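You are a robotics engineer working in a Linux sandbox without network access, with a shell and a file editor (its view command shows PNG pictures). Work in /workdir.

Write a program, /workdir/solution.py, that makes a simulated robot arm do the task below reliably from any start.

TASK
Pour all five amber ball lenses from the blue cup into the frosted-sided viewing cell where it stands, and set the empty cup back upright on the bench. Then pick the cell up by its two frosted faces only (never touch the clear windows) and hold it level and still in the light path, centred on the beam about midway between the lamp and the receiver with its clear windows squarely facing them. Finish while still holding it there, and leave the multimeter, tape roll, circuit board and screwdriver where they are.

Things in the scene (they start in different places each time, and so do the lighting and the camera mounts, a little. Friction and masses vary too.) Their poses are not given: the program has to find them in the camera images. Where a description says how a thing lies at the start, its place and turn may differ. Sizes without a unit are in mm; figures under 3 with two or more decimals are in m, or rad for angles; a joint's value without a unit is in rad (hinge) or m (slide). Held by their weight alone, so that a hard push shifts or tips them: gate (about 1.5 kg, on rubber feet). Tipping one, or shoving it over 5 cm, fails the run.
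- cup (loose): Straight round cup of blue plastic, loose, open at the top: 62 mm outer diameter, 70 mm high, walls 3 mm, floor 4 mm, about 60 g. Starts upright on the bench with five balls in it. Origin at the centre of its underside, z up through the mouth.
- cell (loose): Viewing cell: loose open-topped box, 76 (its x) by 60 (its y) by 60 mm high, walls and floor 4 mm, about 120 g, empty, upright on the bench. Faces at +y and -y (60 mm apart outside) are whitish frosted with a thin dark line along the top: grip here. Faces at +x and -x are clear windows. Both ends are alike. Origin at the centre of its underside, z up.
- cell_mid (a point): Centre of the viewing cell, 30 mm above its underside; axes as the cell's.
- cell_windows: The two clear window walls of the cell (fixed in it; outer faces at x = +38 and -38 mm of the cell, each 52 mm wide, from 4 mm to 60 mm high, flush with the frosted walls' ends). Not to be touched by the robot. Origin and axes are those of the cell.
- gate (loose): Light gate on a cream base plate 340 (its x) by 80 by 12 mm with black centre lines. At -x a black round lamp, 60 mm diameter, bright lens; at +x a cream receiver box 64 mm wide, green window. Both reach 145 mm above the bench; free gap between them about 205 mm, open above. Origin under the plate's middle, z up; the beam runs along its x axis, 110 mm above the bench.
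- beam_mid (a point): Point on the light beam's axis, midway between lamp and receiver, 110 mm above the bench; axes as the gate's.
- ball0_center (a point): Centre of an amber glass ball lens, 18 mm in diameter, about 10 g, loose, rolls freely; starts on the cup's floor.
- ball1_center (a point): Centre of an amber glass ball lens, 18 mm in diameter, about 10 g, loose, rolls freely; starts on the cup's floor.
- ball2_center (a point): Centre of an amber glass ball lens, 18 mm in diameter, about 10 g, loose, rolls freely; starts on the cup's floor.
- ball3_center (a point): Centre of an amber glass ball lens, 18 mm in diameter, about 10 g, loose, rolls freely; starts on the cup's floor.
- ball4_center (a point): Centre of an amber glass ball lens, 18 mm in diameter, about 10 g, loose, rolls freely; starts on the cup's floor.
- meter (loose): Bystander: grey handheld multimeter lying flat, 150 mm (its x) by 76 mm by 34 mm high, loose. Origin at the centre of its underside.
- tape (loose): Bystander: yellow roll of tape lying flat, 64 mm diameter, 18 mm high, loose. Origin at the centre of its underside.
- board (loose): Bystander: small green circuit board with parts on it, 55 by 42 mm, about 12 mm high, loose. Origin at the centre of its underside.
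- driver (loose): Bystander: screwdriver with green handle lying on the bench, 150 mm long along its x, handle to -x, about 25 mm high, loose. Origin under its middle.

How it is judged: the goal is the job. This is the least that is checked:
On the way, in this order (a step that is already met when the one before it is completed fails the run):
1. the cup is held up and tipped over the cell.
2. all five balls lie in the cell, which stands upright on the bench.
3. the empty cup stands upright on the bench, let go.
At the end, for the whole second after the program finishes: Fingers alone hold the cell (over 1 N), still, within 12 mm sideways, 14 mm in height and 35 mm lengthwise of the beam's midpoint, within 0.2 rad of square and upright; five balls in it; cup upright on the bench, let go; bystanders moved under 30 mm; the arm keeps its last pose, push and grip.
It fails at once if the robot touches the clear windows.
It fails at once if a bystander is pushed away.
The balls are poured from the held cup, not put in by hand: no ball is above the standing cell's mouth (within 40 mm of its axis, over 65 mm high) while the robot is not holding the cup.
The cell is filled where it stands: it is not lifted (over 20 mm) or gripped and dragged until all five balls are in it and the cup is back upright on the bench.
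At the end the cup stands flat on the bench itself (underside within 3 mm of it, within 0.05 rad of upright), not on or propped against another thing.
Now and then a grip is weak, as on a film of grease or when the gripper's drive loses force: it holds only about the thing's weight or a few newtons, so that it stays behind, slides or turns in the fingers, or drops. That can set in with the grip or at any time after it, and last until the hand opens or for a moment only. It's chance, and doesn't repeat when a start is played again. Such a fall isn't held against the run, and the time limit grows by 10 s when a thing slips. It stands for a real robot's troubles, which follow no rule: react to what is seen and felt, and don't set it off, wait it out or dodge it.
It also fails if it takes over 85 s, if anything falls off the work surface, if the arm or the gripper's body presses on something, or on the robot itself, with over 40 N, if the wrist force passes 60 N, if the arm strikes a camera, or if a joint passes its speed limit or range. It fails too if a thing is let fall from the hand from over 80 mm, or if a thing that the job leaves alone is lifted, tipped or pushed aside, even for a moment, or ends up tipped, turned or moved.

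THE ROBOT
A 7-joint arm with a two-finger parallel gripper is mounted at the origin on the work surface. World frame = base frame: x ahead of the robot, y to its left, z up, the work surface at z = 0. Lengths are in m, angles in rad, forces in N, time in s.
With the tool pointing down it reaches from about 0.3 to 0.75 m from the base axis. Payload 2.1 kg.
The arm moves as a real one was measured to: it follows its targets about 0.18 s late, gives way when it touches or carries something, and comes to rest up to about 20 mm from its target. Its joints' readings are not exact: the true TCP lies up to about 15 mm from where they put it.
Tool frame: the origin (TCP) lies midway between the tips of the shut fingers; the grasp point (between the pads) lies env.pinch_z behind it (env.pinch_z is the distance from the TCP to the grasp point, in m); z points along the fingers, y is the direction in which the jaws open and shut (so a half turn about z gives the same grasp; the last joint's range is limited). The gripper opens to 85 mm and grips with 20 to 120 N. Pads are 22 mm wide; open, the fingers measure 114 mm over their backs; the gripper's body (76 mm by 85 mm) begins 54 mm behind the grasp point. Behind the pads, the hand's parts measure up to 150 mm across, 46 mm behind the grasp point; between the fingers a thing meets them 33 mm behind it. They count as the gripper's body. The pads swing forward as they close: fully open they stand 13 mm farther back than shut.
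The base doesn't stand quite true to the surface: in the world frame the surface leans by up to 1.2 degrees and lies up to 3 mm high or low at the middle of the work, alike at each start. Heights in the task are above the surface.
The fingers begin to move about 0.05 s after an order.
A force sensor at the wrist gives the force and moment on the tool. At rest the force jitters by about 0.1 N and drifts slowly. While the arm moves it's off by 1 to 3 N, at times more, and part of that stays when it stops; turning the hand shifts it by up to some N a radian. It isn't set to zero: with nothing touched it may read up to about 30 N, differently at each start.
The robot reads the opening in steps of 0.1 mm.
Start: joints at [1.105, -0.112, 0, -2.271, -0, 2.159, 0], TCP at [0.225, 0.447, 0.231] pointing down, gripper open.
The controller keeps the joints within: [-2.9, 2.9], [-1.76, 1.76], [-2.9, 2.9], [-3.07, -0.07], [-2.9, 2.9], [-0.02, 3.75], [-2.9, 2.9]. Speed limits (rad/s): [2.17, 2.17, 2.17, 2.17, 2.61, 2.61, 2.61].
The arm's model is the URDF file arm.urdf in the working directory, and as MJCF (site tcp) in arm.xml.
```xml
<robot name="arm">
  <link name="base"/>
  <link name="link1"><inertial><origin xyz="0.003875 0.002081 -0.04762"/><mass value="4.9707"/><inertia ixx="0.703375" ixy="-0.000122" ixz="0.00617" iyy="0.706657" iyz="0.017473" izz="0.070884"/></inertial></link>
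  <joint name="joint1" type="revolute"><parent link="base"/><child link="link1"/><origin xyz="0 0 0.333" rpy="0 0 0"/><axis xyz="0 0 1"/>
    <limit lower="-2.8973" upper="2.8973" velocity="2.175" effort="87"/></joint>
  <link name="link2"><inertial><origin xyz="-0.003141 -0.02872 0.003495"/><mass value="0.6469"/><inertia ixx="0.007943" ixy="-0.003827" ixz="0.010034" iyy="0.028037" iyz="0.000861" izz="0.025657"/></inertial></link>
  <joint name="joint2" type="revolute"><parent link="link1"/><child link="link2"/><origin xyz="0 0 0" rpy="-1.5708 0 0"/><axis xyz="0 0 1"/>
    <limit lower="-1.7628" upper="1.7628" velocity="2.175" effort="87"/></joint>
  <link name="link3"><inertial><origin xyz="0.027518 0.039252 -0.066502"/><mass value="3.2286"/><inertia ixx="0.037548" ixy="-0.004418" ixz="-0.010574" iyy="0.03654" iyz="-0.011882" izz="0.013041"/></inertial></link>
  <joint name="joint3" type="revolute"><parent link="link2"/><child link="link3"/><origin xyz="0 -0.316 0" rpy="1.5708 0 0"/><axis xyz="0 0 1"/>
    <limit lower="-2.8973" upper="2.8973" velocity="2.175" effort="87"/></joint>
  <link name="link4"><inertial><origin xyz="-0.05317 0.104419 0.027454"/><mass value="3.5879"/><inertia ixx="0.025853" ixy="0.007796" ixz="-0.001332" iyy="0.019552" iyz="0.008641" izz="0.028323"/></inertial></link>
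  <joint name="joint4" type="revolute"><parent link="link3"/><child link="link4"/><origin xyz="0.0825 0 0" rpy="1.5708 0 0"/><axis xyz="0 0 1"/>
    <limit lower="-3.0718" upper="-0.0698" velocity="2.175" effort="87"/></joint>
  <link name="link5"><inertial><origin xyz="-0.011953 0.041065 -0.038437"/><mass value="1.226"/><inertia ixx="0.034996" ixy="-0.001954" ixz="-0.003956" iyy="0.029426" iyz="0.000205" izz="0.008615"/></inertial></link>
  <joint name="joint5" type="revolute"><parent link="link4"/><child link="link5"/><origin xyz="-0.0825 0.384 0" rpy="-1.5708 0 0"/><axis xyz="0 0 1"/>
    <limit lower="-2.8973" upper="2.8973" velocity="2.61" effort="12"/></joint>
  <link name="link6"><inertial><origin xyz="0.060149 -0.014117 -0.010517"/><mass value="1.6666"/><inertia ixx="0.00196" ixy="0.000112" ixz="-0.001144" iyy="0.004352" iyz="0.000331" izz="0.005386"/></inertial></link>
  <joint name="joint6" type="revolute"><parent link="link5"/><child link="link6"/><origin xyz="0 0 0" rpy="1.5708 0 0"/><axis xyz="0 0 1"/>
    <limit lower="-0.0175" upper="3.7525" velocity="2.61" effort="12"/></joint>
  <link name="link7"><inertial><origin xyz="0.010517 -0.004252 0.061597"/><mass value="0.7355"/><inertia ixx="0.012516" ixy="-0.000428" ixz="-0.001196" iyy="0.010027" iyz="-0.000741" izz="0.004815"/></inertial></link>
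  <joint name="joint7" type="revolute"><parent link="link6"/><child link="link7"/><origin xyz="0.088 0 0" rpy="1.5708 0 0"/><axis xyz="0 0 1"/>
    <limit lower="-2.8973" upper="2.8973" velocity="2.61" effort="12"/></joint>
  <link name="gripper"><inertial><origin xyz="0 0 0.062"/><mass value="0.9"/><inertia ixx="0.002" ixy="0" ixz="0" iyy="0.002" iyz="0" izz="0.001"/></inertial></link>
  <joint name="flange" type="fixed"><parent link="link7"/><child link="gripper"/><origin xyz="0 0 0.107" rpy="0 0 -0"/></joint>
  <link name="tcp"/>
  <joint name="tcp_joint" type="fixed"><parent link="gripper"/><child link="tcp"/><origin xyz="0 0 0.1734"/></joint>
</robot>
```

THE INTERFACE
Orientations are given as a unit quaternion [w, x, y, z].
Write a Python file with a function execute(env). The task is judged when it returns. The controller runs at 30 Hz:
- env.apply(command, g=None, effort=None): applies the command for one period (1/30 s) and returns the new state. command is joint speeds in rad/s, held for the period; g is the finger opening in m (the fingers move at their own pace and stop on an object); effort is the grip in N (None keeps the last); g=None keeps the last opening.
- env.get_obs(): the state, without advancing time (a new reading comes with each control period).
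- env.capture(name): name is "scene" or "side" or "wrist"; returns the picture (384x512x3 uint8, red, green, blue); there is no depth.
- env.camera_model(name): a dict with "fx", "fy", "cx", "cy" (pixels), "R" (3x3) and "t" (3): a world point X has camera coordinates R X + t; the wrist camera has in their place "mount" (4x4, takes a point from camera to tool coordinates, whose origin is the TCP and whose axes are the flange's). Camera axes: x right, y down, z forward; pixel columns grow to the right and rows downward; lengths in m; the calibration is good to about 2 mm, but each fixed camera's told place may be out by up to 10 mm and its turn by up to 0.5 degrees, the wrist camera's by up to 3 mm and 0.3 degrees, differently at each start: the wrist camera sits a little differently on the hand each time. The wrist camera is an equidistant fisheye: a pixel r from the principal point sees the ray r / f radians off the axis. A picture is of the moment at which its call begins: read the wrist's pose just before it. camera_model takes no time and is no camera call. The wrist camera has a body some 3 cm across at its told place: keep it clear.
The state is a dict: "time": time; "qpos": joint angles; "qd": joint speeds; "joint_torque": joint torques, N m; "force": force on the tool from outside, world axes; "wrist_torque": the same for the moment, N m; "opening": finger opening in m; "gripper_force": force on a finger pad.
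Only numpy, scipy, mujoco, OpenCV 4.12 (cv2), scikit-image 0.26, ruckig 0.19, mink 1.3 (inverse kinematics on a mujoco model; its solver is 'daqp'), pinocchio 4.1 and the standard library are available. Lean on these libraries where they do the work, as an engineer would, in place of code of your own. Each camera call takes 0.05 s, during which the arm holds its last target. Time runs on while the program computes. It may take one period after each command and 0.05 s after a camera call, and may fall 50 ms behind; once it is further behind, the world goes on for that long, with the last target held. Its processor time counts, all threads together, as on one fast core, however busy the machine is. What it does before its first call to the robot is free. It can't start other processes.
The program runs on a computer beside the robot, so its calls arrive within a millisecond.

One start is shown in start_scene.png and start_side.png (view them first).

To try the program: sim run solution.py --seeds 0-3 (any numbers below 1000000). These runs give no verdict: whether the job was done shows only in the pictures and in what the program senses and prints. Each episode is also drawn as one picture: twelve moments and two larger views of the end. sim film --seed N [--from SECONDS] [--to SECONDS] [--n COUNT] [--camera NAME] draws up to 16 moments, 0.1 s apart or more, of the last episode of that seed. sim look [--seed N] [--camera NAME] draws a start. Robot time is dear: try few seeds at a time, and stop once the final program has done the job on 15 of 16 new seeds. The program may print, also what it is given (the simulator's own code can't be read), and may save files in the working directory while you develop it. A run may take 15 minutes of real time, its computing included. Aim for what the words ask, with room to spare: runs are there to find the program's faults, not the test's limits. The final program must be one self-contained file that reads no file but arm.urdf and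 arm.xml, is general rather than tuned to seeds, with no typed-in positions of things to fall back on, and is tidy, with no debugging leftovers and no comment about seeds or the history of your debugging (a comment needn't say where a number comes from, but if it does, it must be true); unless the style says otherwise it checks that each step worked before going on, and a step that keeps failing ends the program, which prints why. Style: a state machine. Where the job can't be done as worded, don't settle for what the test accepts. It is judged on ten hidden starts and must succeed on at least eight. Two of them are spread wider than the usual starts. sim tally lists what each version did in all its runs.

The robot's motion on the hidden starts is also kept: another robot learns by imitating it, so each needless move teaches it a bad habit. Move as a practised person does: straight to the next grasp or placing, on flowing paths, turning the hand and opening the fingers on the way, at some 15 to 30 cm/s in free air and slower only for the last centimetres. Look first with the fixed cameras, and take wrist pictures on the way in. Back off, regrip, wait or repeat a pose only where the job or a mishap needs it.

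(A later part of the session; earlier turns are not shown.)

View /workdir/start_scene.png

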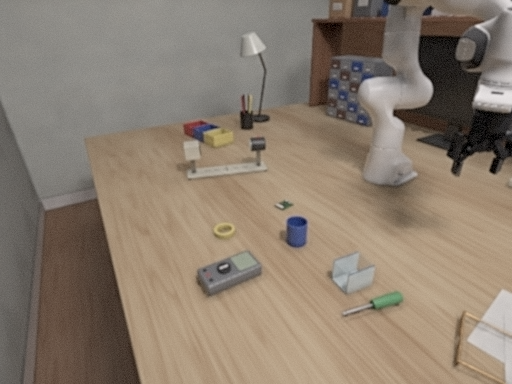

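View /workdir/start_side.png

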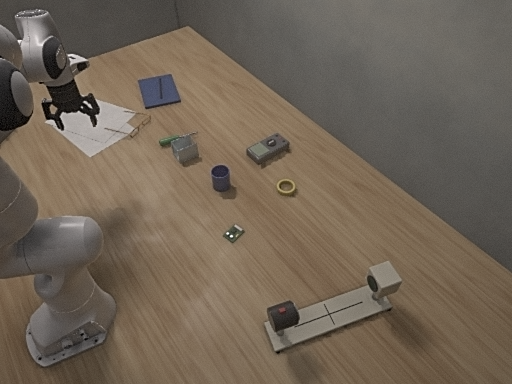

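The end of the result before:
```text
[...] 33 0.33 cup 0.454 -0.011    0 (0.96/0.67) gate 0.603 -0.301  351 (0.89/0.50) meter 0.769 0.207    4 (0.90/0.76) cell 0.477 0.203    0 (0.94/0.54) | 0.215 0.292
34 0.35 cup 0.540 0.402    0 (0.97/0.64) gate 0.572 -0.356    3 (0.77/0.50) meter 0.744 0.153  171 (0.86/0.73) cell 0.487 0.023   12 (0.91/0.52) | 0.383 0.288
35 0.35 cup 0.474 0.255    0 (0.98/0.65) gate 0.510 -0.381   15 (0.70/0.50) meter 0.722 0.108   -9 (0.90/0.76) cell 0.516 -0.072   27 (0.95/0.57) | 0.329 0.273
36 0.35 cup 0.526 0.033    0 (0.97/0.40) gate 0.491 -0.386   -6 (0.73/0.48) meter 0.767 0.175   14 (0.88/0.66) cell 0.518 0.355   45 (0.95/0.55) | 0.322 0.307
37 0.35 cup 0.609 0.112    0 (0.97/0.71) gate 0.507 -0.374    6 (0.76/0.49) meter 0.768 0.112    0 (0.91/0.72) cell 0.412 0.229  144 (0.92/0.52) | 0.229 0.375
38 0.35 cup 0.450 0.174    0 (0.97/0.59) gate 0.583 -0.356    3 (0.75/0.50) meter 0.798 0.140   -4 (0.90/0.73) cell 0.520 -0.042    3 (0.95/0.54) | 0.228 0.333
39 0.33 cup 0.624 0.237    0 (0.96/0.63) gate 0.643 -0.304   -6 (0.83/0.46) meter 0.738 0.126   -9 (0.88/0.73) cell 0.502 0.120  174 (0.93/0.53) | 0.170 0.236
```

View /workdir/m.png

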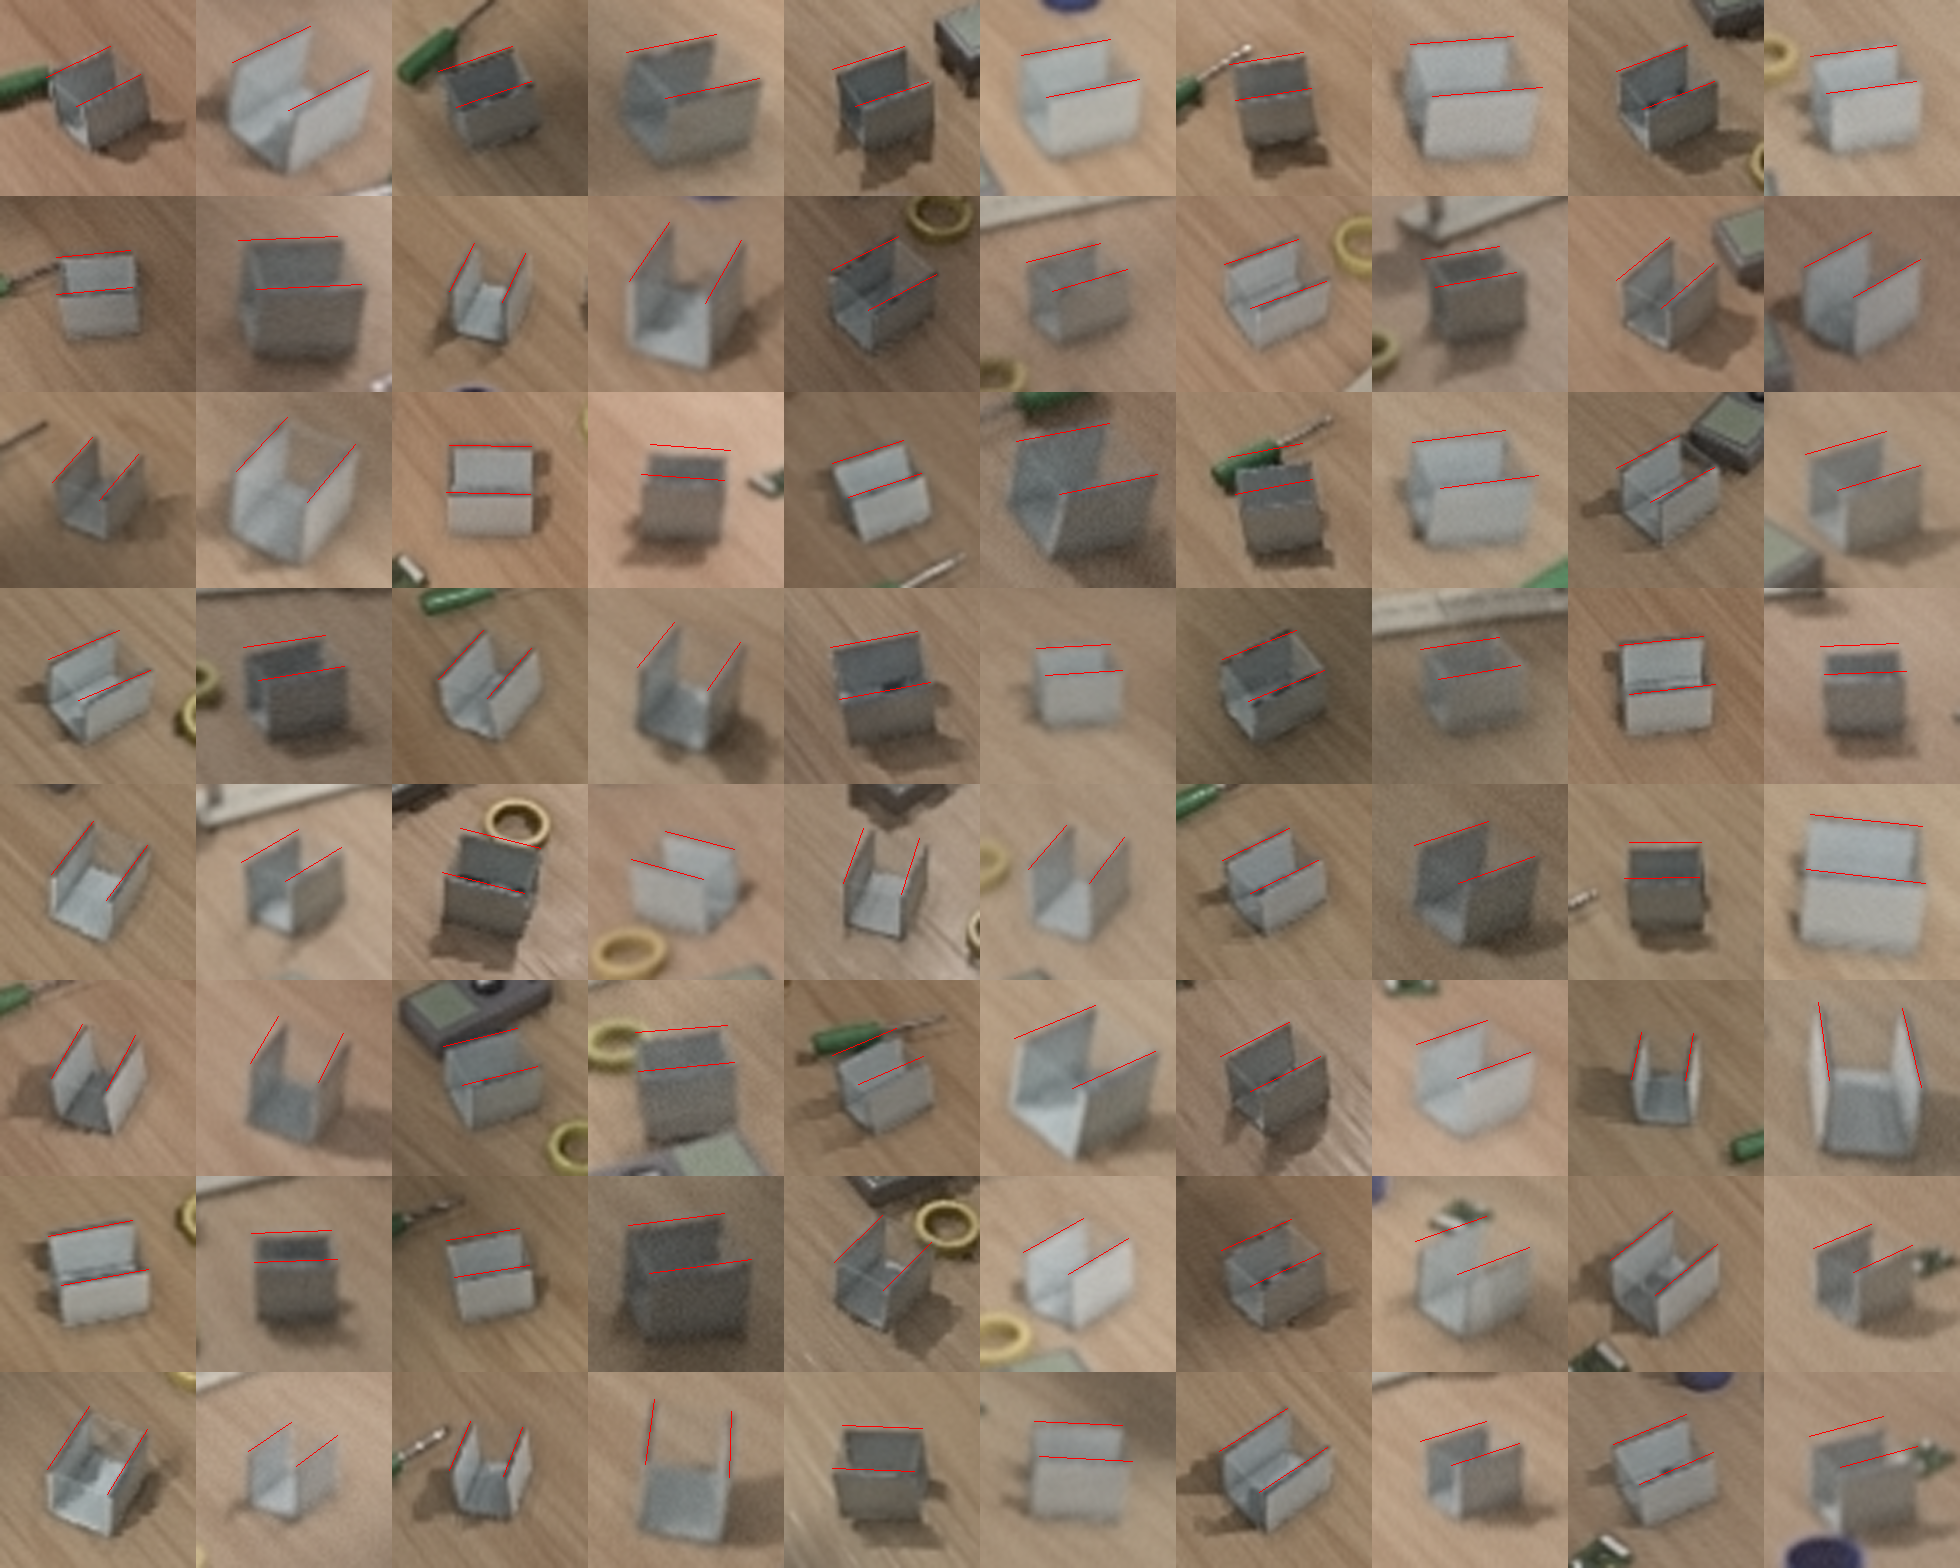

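```bash
cd /workdir; cat vis.py > probe1.py; cat >> probe1.py <<'E'

import mujoco, mink, pickle, time
DT=1/30
DOWN=np.diag([1.,-1,-1,1])
def execute(env):
    model=mujoco.MjModel.from_xml_path('/workdir/arm.xml'); data=mujoco.MjData(model)
    conf=mink.Configuration(model)
    task=mink.FrameTask('tcp','site',1.0,0.3,lm_damping=1e-3); post=mink.PostureTask(model,cost=[1e-3,1e-3,1e-2,1e-3,1e-3,1e-3,1e-3])
    def fk(q):
        data.qpos[:]=q; mujoco.mj_kinematics(model,data); T=np.eye(4);T[:3,:3]=data.site_xmat[0].reshape(3,3);T[:3,3]=data.site_xpos[0];return T
    o=env.get_obs(); q=o['qpos'].copy(); conf.update(q); post.set_target(q)
    vs=[View(env.capture(c),env.camera_model(c)) for c in ('side','scene')]
    S=survey(vs); log=[];pics=[]
    PAD=0.0247
    def tool(s): return pose(s[:3],s[3],s[4])@DOWN@pose((0,0,PAD))
    T=fk(q); s=np.array([*(T[:3,3]-PAD*T[:3,2]),1.105,0]); st={'s':s,'q':q}
    def go(g,dur,rest=0.0,shots=(1.0,)):
        a=st['s'];g=np.array(g);n=int(dur/DT);shots=[int(n*k) if k<1 else n+int(rest/DT) for k in shots]
        for i in range(1,n+int(rest/DT)+1):
            u=min(i/n,1);s=a+(g-a)*(10*u**3-15*u**4+6*u**5)
            task.set_target(mink.SE3.from_matrix(tool(s))); t0=time.perf_counter()
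            for _ in range(2): conf.integrate_inplace(mink.solve_ik(conf,[task,post],1.0,'daqp',1e-6),1.0)
            t0=time.perf_counter()-t0
            o=env.apply((conf.q-st['q'])/DT); st['q']=conf.q.copy()
            log.append(dict(o,ref=st['q'],T=fk(o['qpos']),Tref=tool(s),ik=t0))
            if i in shots: pics.append((fk(o['qpos']),o['opening'],env.capture('wrist'),o['time']))
        st['s']=g
    cup,cell,gate=S['cup'][0],S['cell'][0],S['gate'][0]
    wrap=lambda a:(a+np.pi/2)%np.pi-np.pi/2
    yaw=np.arctan2(cup[1],cup[0])+np.pi/2; b=np.array([np.cos(yaw),np.sin(yaw),0])
    go([*(cup+b*.04+[0,0,.13]),yaw,.85],2.2,1.0,(.5,.65,.8,1))
    yaw=np.arctan2(cell[1],cell[0])+np.pi/2; b=np.array([np.cos(yaw),np.sin(yaw),0])
    go([*(cell+b*.07+[0,0,.14]),yaw,.3],1.6,0.0,(.6,1,))
    go([*(cell+b*.035+[0,0,.14]),yaw,-1.0],2.2,1.0,(.4,.6,1))
    go([*(cell+[0,0,.13]),wrap(S['cell'][1]),0],2.2,1.0,(.8,1))
    gy=wrap(S['gate'][1]);n=np.array([-np.sin(gy),np.cos(gy),0])
    go([*(gate+n*.12+[0,0,.15]),gy,0],1.8,0,(.7,1))
    go([*(gate+[0,0,.125]),gy,0],1.0,1.0,(.6,1))
    for k in range(3): go(st['s']+[0,.003,0,0,0],.3,.3,())
    pickle.dump(dict(log=log,pics=pics,S=S,m=env.camera_model('wrist')),open('/workdir/data/p_%d.pkl'%(time.time()*1000),'wb'))
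E
sim run probe1.py --seeds 7,8,22; ls data/p_* pics
```

```text
seed 7: ran (19.24 s, 0.29 s of it while the program computed)
  peaks (forces smoothed over 0.04 s; joint_speed as a share of its limit): {'wrist_N': 2.35, 'joint_speed': 0.93}
seed 8: ran (19.25 s, 0.3 s of it while the program computed)
  peaks (forces smoothed over 0.04 s; joint_speed as a share of its limit): {'wrist_N': 2.11, 'joint_speed': 0.99}
seed 22: ran (19.25 s, 0.3 s of it while the program computed)
  peaks (forces smoothed over 0.04 s; joint_speed as a share of its limit): {'wrist_N': 1.71, 'joint_speed': 0.82}
seed 7 drawn, picture: /workdir/pics/film_45_7.png
seed 8 drawn, picture: /workdir/pics/film_45_8.png
seed 22 drawn, picture: /workdir/pics/film_45_22.png
3 run
data/p_1799213288833.pkl
data/p_1799213289788.pkl
data/p_1799213297703.pkl

pics:
film_45_22.png
film_45_7.png
film_45_8.png
look_1.png
look_2.png
look_3.png
look_4.png
look_5.png
look_6.png
```

```bash
cd /workdir; cat > t5.py <<'E'
import pickle,glob,cv2,numpy as np
P=[pickle.load(open(f,'rb')) for f in sorted(glob.glob('data/p_*'))]
for k,p in enumerate(P):
    im=[x[2][...,::-1] for x in p['pics']]; im+= [im[0]*0]*(16-len(im))
    cv2.imwrite('w%d.png'%k,np.vstack([np.hstack(im[4*r:4*r+4]) for r in range(4)]))
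import matplotlib; matplotlib.use('Agg'); import matplotlib.pyplot as plt
f,a=plt.subplots(5,2,figsize=(20,16));a=a.ravel()
L=P[0]['log'];t=np.array([l['time'] for l in L]);q=np.array([l['qpos'] for l in L]);r=np.array([l['ref'] for l in L])
for j in range(7): a[j].plot(t,r[:,j]-q[:,j]);a[j].plot(t,np.gradient(r[:,j],t)*.18);a[j].grid()
a[7].plot(t,[1000*(l['Tref']-l['T'])[:3,3] for l in L]);a[7].grid();a[7].set_ylim(-30,30)
a[8].plot(t,[l['force'] for l in L]);a[9].plot(t,q)
plt.tight_layout();plt.savefig('m.png');print(np.mean([l['ik'] for l in L]))
E
python t5.py
```

View /workdir/w0.png

View /workdir/pics/film_45_7.png

```text
Traceback (most recent call last):
  File "/workdir/t5.py", line 6, in <module>
    import matplotlib; matplotlib.use('Agg'); import matplotlib.pyplot as plt
    ^^^^^^^^^^^^^^^^^
ModuleNotFoundError: No module named 'matplotlib'
```

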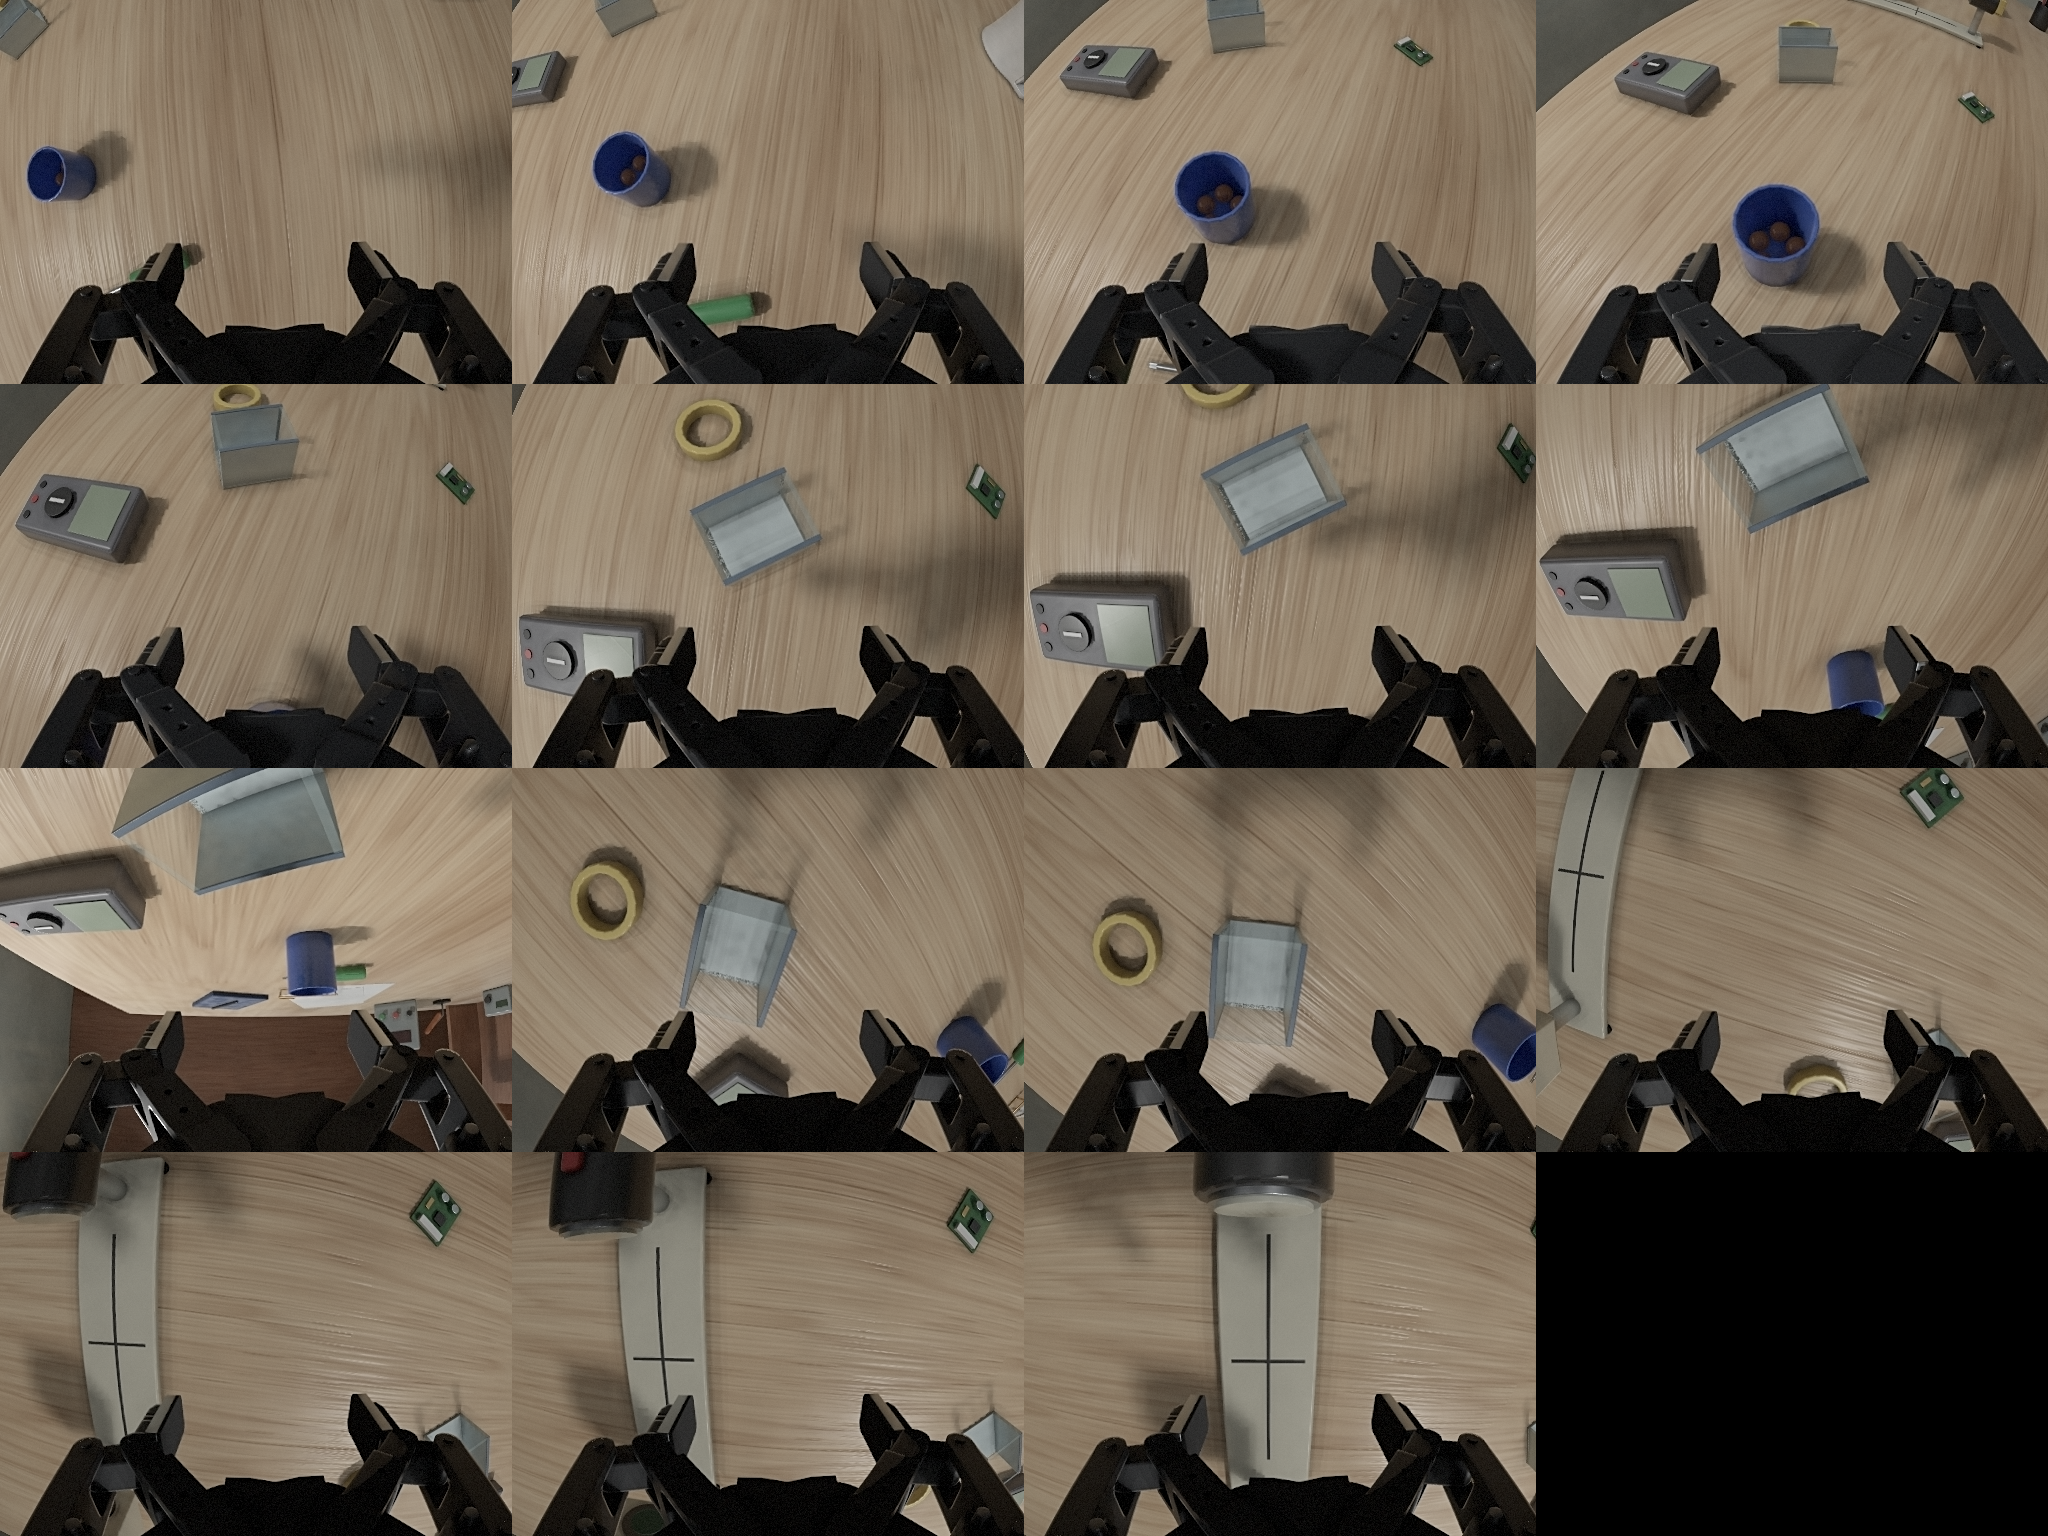

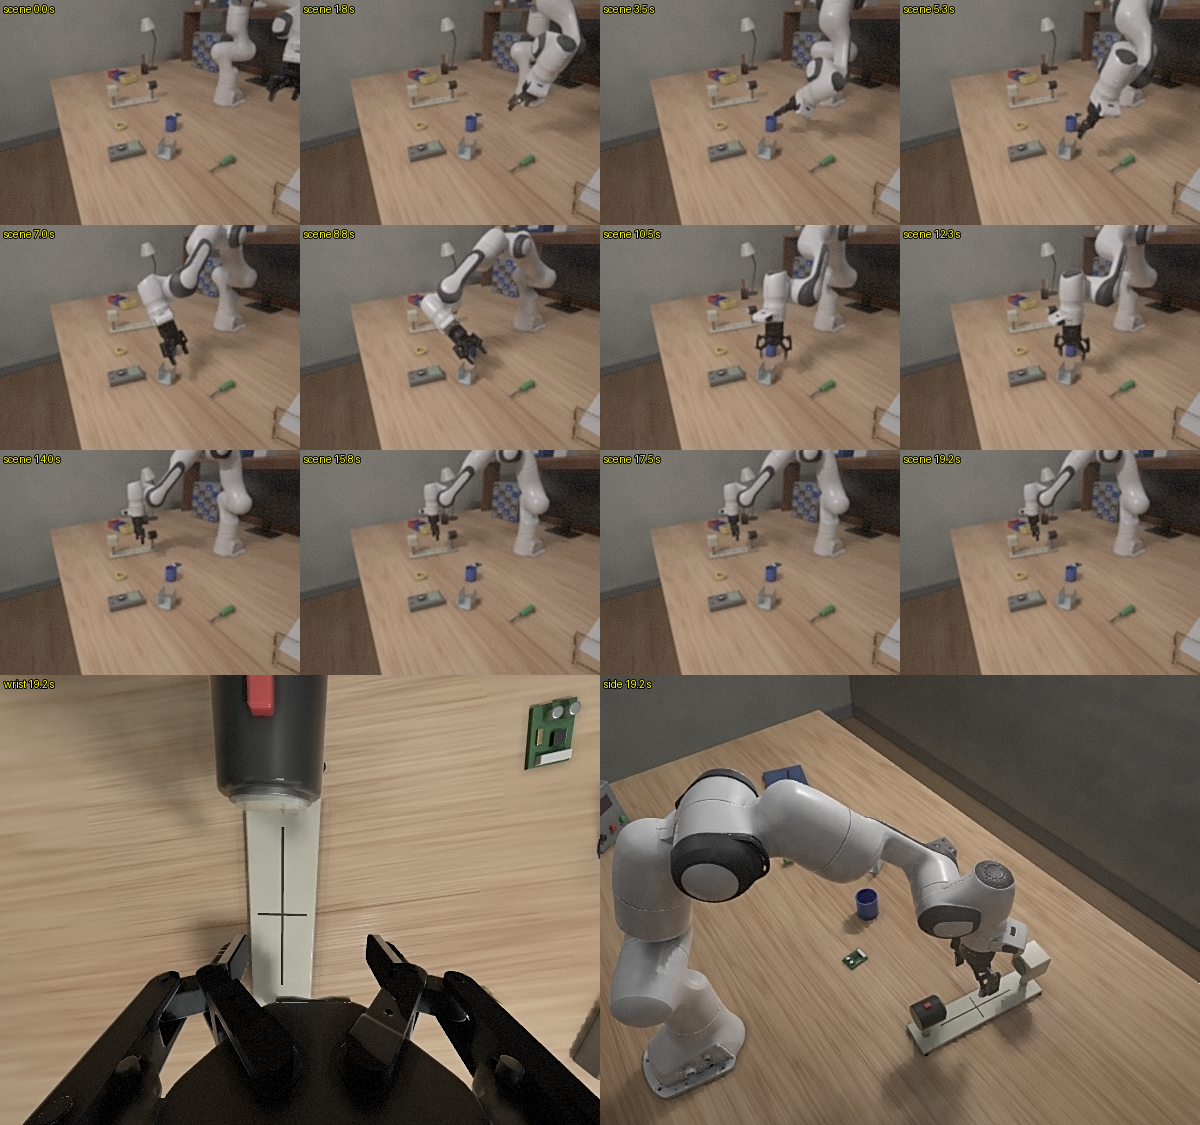

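```bash
cd /workdir; cat > plot.py <<'E'
import cv2,numpy as np
C=[(0,0,220),(0,150,0),(220,0,0),(0,150,200),(180,0,180),(150,150,0),(0,0,0)]
def panel(t,Y,title,lim=None,W=1000,H=280):
    Y=np.array(Y).reshape(len(t),-1);t=np.array(t);im=np.full((H,W,3),255,'u1')
    lo,hi=lim or (Y.min(),Y.max()+1e-9)
    fy=lambda y:(H-10-(y-lo)/(hi-lo)*(H-20));fx=lambda x:(x-t[0])/(t[-1]-t[0])*(W-1)
    for s in range(int(t[0])+1,int(t[-1])+1): cv2.line(im,(int(fx(s)),0),(int(fx(s)),H),(230,)*3);cv2.putText(im,str(s),(int(fx(s)),H-2),0,.35,(90,)*3)
    for y in np.linspace(lo,hi,5): cv2.line(im,(0,int(fy(y))),(W,int(fy(y))),(220,)*3);cv2.putText(im,'%.3g'%y,(0,int(fy(y))),0,.4,(0,)*3)
    cv2.line(im,(0,int(fy(0))),(W,int(fy(0))),(150,)*3)
    for k in range(Y.shape[1]): cv2.polylines(im,[np.c_[fx(t),np.clip(fy(Y[:,k]),-5,H+5)].astype(np.int32)],False,C[k%7],1,cv2.LINE_AA)
    cv2.putText(im,title,(W//2,15),0,.5,(0,)*3);return im
def sheet(P,f='m.png',n=2):
    P=list(P)+[P[0]*0]*(-len(P)%n);cv2.imwrite(f,np.vstack([np.hstack(P[i:i+n]) for i in range(0,len(P),n)]))
E
cat > t5.py <<'E'
import pickle,glob
from plot import *
P=[pickle.load(open(f,'rb')) for f in sorted(glob.glob('data/p_*'))]
L=P[0]['log'];t=np.array([l['time'] for l in L]);q=np.array([l['qpos'] for l in L]);r=np.array([l['ref'] for l in L]);qd=np.array([l['qd'] for l in L])
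sheet([panel(t,np.c_[r[:,j]-q[:,j],qd[:,j]*.18,r[:,j]-q[:,j]-qd[:,j]*.18],'j%d'%(j+1),(-.08,.08)) for j in range(7)]+[panel(t,[1000*(l['Tref']-l['T'])[:3,3] for l in L],'err',(-30,30)),panel(t,[l['force'] for l in L],'F'),panel(t,q,'q')])
print(np.mean([l['ik'] for l in L]), np.unique(np.round(np.diff(t),3),return_counts=True))
for p in P:
  L=p['log'];t=np.array([l['time'] for l in L]);q=np.array([l['qpos'] for l in L]);r=np.array([l['ref'] for l in L]);qd=np.array([l['qd'] for l in L])
  qdd=np.gradient(qd,t,axis=0)
  for j in range(7):
    A=np.c_[qd[:,j],np.tanh(qd[:,j]/.02),qdd[:,j],np.ones(len(t))];m=abs(qd[:,j])>.02
    c=np.linalg.lstsq(A[m],(r-q)[m,j],rcond=None)[0];print(j+1,c.round(4),np.std(A[m]@c-(r-q)[m,j]).round(4))
E
python t5.py
```

View /workdir/m.png

```text
0.0009914841547621716 (array([0.033, 0.083]), array([488,  15]))
1 [ 0.165   0.0068  0.0176 -0.0037] 0.0048
2 [ 0.2154  0.0224  0.0266 -0.0047] 0.0047
3 [ 0.4668 -0.0115  0.0027  0.0034] 0.001
4 [0.2295 0.0299 0.0216 0.0017] 0.0069
5 [0.1608 0.0204 0.0084 0.0019] 0.0088
6 [ 0.176   0.0228  0.012  -0.0098] 0.0086
7 [0.169  0.0302 0.0106 0.0019] 0.0092
1 [ 0.154   0.0103  0.0164 -0.0047] 0.0044
2 [ 0.2089  0.0247  0.0265 -0.0072] 0.0052
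3 [ 0.4816 -0.0147  0.0121  0.0043] 0.0017
4 [ 0.2244  0.0292  0.0219 -0.0008] 0.0077
5 [0.1592 0.0201 0.0089 0.0022] 0.0091
6 [ 0.1771  0.0181  0.0116 -0.0102] 0.01
7 [0.1743 0.0337 0.0101 0.0072] 0.0123
1 [ 0.1646  0.0074  0.0173 -0.0037] 0.005
2 [ 0.2132  0.0229  0.0271 -0.0063] 0.0059
3 [ 0.7474 -0.0189 -0.0048  0.0029] 0.0014
4 [0.2247 0.0257 0.0225 0.0019] 0.0085
5 [0.1586 0.0225 0.009  0.0003] 0.0107
6 [ 0.1694  0.0225  0.0128 -0.0102] 0.0095
7 [ 0.2168  0.0474 -0.0078  0.1338] 0.1348
```

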